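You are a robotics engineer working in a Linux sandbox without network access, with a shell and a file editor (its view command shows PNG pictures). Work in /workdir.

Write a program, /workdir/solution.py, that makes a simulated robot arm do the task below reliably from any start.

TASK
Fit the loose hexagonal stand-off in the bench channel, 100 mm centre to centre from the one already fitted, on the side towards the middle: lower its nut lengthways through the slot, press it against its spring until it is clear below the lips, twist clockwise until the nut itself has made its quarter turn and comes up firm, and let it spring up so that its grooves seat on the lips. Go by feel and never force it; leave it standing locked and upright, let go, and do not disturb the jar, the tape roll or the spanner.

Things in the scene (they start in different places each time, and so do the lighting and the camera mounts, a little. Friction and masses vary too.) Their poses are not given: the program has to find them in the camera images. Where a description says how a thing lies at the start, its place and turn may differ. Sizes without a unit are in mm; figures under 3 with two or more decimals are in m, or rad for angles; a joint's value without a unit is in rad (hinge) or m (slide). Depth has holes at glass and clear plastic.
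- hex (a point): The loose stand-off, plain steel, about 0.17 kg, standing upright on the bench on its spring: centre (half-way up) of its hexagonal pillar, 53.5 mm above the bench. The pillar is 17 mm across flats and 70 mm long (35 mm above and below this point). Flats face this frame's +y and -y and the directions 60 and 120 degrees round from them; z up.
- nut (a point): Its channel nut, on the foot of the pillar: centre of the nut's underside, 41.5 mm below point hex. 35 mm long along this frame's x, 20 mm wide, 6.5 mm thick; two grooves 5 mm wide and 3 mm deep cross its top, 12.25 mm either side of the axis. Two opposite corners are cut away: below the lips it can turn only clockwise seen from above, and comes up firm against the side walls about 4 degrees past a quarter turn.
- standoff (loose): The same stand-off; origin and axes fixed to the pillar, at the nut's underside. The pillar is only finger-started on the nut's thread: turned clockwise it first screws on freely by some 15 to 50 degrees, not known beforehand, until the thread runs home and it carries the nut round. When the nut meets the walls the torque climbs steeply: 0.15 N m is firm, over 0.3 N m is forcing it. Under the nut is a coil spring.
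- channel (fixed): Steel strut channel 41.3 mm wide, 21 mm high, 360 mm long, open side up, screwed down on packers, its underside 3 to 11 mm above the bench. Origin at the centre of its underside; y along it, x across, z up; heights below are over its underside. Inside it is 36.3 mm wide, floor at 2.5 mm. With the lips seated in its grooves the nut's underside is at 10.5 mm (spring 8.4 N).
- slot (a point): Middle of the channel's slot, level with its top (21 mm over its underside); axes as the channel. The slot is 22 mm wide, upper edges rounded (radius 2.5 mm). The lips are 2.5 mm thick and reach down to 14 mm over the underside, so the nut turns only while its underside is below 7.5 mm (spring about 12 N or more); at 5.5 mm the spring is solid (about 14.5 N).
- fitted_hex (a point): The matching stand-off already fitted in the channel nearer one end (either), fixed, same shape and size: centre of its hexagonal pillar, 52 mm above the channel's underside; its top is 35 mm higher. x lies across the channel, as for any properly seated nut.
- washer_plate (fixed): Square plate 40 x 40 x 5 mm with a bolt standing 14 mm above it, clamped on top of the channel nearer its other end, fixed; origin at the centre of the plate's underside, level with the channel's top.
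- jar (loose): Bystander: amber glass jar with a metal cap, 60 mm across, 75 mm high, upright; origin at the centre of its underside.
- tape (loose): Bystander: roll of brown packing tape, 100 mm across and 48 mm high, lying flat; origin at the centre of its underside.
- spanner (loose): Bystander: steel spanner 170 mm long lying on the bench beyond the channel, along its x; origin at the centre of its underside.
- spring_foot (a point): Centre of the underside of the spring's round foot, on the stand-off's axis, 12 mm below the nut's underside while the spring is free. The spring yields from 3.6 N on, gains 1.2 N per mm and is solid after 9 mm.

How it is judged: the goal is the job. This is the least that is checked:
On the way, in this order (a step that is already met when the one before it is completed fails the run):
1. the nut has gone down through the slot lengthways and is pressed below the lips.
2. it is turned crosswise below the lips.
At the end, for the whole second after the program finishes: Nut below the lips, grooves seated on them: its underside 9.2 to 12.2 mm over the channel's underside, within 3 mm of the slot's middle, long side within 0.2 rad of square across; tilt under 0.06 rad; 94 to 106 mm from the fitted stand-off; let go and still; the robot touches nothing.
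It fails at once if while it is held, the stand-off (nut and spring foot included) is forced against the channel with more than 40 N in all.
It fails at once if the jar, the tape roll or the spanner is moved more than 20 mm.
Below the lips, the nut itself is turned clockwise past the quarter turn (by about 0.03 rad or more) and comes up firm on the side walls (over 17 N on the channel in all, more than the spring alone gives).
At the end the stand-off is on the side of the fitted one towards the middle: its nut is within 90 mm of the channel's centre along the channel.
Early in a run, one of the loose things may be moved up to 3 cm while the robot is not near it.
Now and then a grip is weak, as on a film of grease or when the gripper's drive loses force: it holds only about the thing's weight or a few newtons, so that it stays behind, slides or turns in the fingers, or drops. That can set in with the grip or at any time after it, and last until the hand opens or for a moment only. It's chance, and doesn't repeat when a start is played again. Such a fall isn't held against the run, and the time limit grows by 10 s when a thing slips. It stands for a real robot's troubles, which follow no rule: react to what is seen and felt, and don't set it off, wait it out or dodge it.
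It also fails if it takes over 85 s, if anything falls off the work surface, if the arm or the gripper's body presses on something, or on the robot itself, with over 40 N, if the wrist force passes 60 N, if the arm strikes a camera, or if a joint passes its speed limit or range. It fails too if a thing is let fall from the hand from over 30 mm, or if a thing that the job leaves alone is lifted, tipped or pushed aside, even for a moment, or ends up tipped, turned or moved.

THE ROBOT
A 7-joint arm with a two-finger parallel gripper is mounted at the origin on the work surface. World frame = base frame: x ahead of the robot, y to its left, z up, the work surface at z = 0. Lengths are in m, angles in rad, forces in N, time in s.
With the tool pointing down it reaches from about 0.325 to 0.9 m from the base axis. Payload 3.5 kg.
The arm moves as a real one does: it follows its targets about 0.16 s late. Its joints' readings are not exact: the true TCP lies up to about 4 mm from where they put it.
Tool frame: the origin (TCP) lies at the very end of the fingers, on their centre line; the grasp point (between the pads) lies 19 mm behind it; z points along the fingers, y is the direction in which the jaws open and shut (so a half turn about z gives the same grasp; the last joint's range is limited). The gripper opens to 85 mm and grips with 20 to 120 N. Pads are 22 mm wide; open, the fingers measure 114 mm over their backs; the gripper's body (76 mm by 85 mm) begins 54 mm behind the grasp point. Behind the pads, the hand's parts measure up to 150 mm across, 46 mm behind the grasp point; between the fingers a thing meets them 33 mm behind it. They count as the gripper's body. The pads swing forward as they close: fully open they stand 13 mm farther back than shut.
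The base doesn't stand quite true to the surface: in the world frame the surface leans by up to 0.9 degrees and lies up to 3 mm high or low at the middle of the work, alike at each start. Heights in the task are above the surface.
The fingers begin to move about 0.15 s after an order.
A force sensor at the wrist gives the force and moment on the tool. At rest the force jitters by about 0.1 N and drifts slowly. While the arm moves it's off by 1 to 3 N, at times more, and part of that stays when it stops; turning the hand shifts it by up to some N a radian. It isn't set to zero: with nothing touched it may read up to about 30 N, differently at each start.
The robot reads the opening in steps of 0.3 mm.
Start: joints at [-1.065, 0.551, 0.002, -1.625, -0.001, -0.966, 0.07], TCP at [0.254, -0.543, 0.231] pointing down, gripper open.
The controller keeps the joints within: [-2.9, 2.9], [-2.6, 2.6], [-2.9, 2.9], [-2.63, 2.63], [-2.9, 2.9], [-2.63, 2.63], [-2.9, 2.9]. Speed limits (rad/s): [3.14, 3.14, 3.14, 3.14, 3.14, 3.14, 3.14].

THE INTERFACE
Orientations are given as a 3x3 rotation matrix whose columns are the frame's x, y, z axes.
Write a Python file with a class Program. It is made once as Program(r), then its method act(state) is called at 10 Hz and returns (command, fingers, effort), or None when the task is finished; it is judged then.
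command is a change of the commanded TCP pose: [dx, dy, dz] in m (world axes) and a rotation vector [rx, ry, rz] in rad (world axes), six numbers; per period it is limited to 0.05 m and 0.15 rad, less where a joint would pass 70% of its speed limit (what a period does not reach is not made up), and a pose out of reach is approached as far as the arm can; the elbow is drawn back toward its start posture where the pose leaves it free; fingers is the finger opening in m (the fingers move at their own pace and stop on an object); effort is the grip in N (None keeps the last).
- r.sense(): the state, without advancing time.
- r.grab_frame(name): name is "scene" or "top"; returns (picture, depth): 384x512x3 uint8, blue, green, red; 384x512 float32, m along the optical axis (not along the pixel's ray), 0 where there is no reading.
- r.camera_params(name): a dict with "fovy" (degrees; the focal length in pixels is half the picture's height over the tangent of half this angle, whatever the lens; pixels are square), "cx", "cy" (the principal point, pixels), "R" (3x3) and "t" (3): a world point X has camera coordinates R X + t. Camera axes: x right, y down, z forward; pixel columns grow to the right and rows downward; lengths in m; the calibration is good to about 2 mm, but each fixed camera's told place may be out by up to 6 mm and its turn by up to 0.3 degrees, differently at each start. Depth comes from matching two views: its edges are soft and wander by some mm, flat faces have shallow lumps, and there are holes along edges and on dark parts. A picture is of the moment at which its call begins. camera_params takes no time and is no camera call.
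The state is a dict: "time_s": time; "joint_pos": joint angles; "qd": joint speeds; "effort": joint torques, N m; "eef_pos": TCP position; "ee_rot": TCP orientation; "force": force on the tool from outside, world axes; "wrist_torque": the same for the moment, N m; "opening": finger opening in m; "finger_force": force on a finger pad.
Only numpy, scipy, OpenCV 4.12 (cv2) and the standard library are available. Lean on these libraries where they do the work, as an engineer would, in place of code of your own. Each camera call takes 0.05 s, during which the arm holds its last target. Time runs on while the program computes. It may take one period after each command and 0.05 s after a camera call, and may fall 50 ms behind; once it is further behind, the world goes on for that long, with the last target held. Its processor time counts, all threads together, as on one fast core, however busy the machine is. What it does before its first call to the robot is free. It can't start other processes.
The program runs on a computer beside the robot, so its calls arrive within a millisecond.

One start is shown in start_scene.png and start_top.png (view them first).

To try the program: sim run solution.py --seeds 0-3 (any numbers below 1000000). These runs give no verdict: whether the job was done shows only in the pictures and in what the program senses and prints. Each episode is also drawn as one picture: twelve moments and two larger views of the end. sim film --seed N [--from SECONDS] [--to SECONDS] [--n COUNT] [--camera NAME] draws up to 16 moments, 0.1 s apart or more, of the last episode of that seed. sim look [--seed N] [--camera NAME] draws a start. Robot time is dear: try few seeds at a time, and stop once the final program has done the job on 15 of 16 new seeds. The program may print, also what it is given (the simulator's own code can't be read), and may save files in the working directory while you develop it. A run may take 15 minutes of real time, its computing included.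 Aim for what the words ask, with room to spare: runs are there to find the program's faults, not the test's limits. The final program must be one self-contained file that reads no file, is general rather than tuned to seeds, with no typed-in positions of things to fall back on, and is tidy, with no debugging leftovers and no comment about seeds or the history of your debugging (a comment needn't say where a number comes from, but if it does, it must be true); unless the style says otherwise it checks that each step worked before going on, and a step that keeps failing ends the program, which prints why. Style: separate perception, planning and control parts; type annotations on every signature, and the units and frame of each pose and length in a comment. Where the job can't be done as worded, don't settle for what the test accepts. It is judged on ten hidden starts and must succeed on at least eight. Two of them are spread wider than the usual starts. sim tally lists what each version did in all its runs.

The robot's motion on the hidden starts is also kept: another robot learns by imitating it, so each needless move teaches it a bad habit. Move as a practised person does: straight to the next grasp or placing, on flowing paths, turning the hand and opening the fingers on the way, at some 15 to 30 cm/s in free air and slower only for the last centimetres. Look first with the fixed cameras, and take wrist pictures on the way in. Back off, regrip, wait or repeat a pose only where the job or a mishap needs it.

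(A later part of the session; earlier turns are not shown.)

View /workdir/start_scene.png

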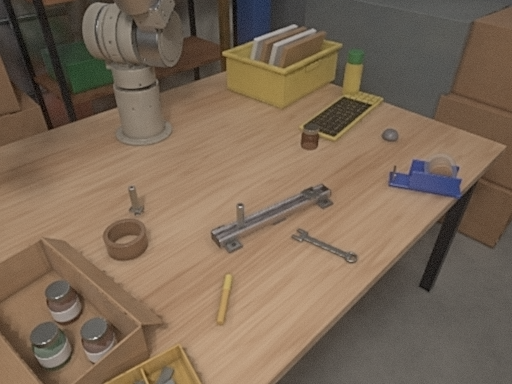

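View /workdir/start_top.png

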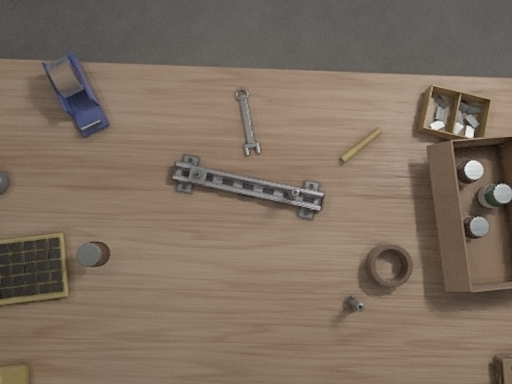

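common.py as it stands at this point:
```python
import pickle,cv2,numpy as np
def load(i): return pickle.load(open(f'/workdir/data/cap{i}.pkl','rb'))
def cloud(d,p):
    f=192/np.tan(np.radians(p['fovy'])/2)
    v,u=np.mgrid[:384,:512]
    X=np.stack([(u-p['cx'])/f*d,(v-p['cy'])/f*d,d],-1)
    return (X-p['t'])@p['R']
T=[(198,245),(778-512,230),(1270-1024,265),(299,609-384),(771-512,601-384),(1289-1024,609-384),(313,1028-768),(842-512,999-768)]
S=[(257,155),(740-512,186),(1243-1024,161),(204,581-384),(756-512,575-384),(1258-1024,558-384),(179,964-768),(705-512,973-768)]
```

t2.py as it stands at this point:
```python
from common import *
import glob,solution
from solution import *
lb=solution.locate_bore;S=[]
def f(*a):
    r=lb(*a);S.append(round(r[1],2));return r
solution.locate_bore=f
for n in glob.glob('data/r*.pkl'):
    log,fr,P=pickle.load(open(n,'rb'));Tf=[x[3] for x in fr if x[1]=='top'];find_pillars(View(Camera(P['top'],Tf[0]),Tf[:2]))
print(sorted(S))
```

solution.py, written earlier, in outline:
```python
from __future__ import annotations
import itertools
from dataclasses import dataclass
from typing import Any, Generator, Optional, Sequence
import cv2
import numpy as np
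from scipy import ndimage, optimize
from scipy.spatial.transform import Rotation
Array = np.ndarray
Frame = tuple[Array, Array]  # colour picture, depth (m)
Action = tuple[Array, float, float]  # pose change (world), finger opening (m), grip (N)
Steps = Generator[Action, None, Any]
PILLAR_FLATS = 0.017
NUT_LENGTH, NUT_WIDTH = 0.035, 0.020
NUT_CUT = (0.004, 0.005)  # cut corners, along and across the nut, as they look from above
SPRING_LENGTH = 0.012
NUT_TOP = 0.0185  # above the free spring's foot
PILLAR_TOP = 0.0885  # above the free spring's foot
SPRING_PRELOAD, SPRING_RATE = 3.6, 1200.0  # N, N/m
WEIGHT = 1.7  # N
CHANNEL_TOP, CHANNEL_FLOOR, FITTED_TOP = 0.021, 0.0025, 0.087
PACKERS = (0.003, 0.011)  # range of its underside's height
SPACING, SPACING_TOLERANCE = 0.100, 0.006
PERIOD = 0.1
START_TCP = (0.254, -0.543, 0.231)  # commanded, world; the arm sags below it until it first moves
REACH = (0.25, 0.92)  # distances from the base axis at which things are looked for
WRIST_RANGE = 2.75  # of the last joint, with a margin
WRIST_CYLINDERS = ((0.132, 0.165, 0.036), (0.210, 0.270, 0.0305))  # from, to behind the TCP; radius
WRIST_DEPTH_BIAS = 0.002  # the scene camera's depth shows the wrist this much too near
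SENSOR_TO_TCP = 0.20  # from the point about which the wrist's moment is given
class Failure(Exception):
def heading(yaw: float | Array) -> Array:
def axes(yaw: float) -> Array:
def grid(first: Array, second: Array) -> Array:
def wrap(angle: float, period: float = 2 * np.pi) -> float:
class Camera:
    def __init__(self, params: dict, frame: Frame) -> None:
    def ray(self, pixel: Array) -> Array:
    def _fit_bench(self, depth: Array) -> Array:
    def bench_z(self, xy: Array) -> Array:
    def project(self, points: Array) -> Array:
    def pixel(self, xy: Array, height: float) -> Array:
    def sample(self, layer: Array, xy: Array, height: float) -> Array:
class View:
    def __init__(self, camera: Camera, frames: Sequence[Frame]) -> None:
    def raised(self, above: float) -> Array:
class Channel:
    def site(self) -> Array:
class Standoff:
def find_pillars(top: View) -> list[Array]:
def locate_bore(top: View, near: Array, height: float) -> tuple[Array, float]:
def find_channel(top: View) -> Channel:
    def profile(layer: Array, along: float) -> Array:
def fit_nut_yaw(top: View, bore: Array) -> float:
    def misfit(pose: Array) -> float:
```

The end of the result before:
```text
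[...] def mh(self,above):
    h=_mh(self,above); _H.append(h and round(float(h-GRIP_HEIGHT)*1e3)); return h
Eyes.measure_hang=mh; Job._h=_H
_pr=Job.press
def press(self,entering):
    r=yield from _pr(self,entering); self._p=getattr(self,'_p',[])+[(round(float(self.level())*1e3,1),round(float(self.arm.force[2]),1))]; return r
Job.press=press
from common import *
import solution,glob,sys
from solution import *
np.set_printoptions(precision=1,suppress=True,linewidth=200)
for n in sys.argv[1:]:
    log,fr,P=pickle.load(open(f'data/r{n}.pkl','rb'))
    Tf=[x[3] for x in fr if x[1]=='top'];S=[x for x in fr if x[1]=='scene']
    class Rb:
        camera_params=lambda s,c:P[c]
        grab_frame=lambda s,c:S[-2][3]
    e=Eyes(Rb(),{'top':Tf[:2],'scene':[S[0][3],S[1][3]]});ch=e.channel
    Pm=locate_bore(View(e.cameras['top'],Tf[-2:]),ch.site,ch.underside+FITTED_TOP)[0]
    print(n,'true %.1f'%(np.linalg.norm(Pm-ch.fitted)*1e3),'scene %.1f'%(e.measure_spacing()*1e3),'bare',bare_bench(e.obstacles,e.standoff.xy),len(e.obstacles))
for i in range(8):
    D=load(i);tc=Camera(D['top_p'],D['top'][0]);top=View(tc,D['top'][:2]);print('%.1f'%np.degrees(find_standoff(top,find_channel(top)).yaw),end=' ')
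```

```bash
cd /workdir && cat > w.py <<'E'
from common import *
import solution,sys
from solution import *
np.set_printoptions(precision=2,suppress=True,linewidth=200)
n=sys.argv[1]
log,fr,P=pickle.load(open(f'data/r{n}.pkl','rb'))
Tf=[x[3] for x in fr if x[1]=='top'];S=[x for x in fr if x[1]=='scene']
class Rb:
    camera_params=lambda s,c:P[c]
e=Eyes(Rb(),{'top':Tf[:2],'scene':[S[0][3],S[1][3]]});ch=e.channel
sc=View(e.cameras['scene'],[S[-2][3]])
h=ch.underside+FITTED_TOP
a,b=sc.camera.pixel(e.in_scene(ch.fitted),h),sc.camera.pixel(e.in_scene(ch.site),h)
c=((a+b)/2).astype(int);k=7
im=cv2.resize(S[-2][3][0][c[1]-50:c[1]+70,c[0]-70:c[0]+70],None,fx=k,fy=k,interpolation=cv2.INTER_CUBIC)
for p in(a,b): cv2.circle(im,tuple(((p-c+[70,50]+.5)*k).astype(int)),3,(0,0,255),-1)
cv2.imwrite('pics/o.png',im)
offsets = grid(*[np.arange(-12, 13) * 0.0007] * 2)
face = np.linalg.norm(offsets, axis=-1) < 0.0085
distances = SPACING + np.arange(-0.012, 0.0121, 0.001)
tops = [sc.camera.sample(sc.image, e.in_scene(ch.fitted) + d * heading(ch.yaw) + offsets, h)[face] for d in (0.0, *distances)]
print(np.corrcoef([np.log(top.clip(0) + 20).ravel() for top in tops])[0,1:])
E
python3 w.py 0413
```

View /workdir/pics/o.png

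```text
[ 0.56  0.6   0.57  0.48  0.34  0.2   0.08 -0.01 -0.03  0.    0.1   0.23  0.36  0.47  0.53  0.52  0.45  0.34  0.23  0.15  0.12  0.12  0.16  0.21  0.26]
```

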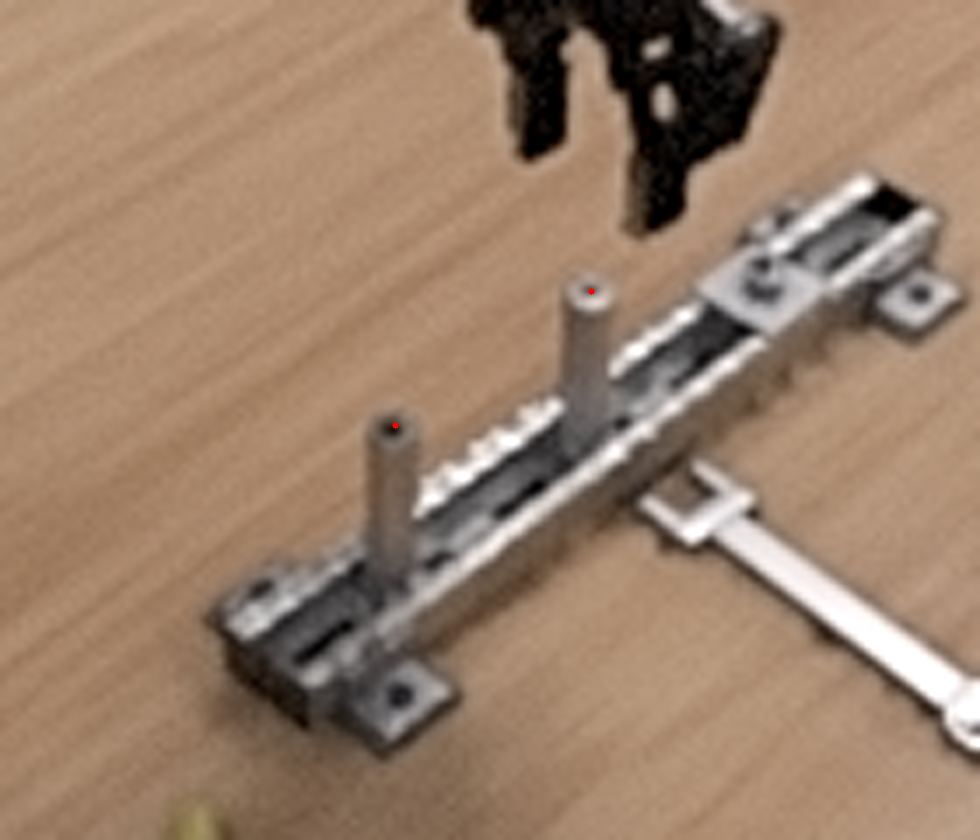

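```bash
cd /workdir && cat > t2.py <<'E'
from common import *
import solution,glob,sys,os
from solution import *
np.set_printoptions(precision=1,suppress=True,linewidth=200)
for f in sorted(glob.glob('data/r*.pkl'),key=os.path.getmtime)[-26:]:
  try:
    log,fr,P=pickle.load(open(f,'rb'))
    if log[-1]['tag']!='leave': continue
    Tf=[x[3] for x in fr if x[1]=='top'];S=[x for x in fr if x[1]=='scene']
    class Rb:
        camera_params=lambda s,c:P[c]
        grab_frame=lambda s,c:S[-1][3]
    e=Eyes(Rb(),{'top':Tf[:2],'scene':[S[0][3],S[1][3]]});ch=e.channel;h=ch.underside+FITTED_TOP
    Pm=locate_bore(View(e.cameras['top'],Tf[-2:]),ch.site,h)[0]
    out=''
    for k in(-1,-2):
      sc=View(e.cameras['scene'],[S[k][3]])
      (a,qa),(b,qb)=[locate_bore(sc,e.in_scene(p),h) for p in (ch.fitted,ch.site)]
      out+=' | match %.1f bore %.1f q %.2f %.2f'%(match_spacing(sc,e.in_scene(ch.fitted),ch.yaw,h)*1e3,(b-a)@heading(ch.yaw)*1e3,qa,qb)+str((a-e.in_scene(ch.fitted))*1e3)
    print(f,'true %.1f'%(np.linalg.norm(Pm-ch.fitted)*1e3),out)
  except Exception as x: print(f,x)
E
python3 t2.py
```

```text
data/r1041.pkl true 100.9  | match 96.0 bore 88.2 q 0.55 0.46[-2.  -6.8] | match 97.0 bore 95.3 q 0.56 0.56[-2.4 -6.4]
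data/r4266.pkl true 108.1  | match 102.5 bore 92.5 q 0.37 0.49[-0.4  0. ] | match 88.0 bore 105.6 q 0.36 0.60[-4.4 -9.2]
data/r5508.pkl true 103.4  | match 102.5 bore 102.7 q 0.94 0.83[-1.6  2. ] | match 90.5 bore 90.8 q 0.94 0.63[-1.6  2. ]
data/r4095.pkl true 100.1  | match 99.5 bore 100.1 q 0.93 0.92[0.8 0.4] | match 99.5 bore 99.8 q 0.91 0.92[0.4 0.4]
data/r8541.pkl true 98.0  | match 95.5 bore 96.3 q 0.88 0.79[-4.8  0.4] | match 96.0 bore 96.3 q 0.87 0.75[-4.8  0.4]
data/r2189.pkl true 101.0  | match 103.0 bore 102.7 q 0.92 0.92[ 0.4 -0.8] | match 102.5 bore 102.7 q 0.91 0.91[ 0.4 -0.8]
data/r8602.pkl true 99.6  | match 100.0 bore 100.4 q 0.90 0.90[0.4 0.8] | match 100.0 bore 100.4 q 0.89 0.91[0.4 0.8]
data/r0443.pkl true 100.8  | match 102.0 bore 102.1 q 0.87 0.88[0. 0.] | match 102.0 bore 102.1 q 0.87 0.86[0. 0.]
data/r8970.pkl true 102.0  | match 101.0 bore 94.7 q 0.53 0.50[-6.8  9.2] | match 101.0 bore 101.4 q 0.55 0.49[-2.   1.6]
data/r3411.pkl true 100.8  | match 101.5 bore 101.6 q 0.94 0.94[-0.8  2. ] | match 101.5 bore 101.6 q 0.94 0.95[-1.2  2. ]
data/r0505.pkl true 100.1  | match 100.5 bore 102.0 q 0.63 0.88[-2.4  2.4] | match 100.5 bore 102.1 q 0.71 0.88[-2.   2.4]
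data/r1905.pkl true 104.4  | match 105.0 bore 105.5 q 0.88 0.90[0.  0.4] | match 104.5 bore 104.7 q 0.86 0.87[0. 0.]
data/r6340.pkl true 99.6  | match 100.0 bore 100.0 q 0.82 0.87[-0.8 -0.4] | match 100.0 bore 100.4 q 0.83 0.88[-0.8  0. ]
data/r1178.pkl true 100.0  | match 100.0 bore 100.4 q 0.94 0.89[-0.8  0. ] | match 100.0 bore 100.0 q 0.95 0.89[-0.8  0.4]
data/r9697.pkl true 97.2  | match 97.5 bore 98.0 q 0.93 0.93[0. 0.] | match 97.5 bore 98.0 q 0.93 0.93[0. 0.]
data/r2412.pkl true 100.8  | match 101.0 bore 100.8 q 0.94 0.96[-0.4 -2. ] | match 101.0 bore 100.8 q 0.94 0.96[-0.4 -2. ]
data/r6706.pkl true 99.0  | match 99.0 bore 99.4 q 0.91 0.93[-1.2 -0.4] | match 99.0 bore 99.0 q 0.91 0.93[-1.2 -0.8]
data/r7172.pkl true 97.1  | match 96.0 bore 96.3 q 0.95 0.93[-0.8  1.2] | match 96.5 bore 96.3 q 0.95 0.93[-0.8  1.2]
data/r0413.pkl true 100.8  | match 89.0 bore 103.2 q 0.93 0.81[ 0.  -2.4] | match 89.0 bore 103.2 q 0.94 0.80[ 0.  -2.4]
```

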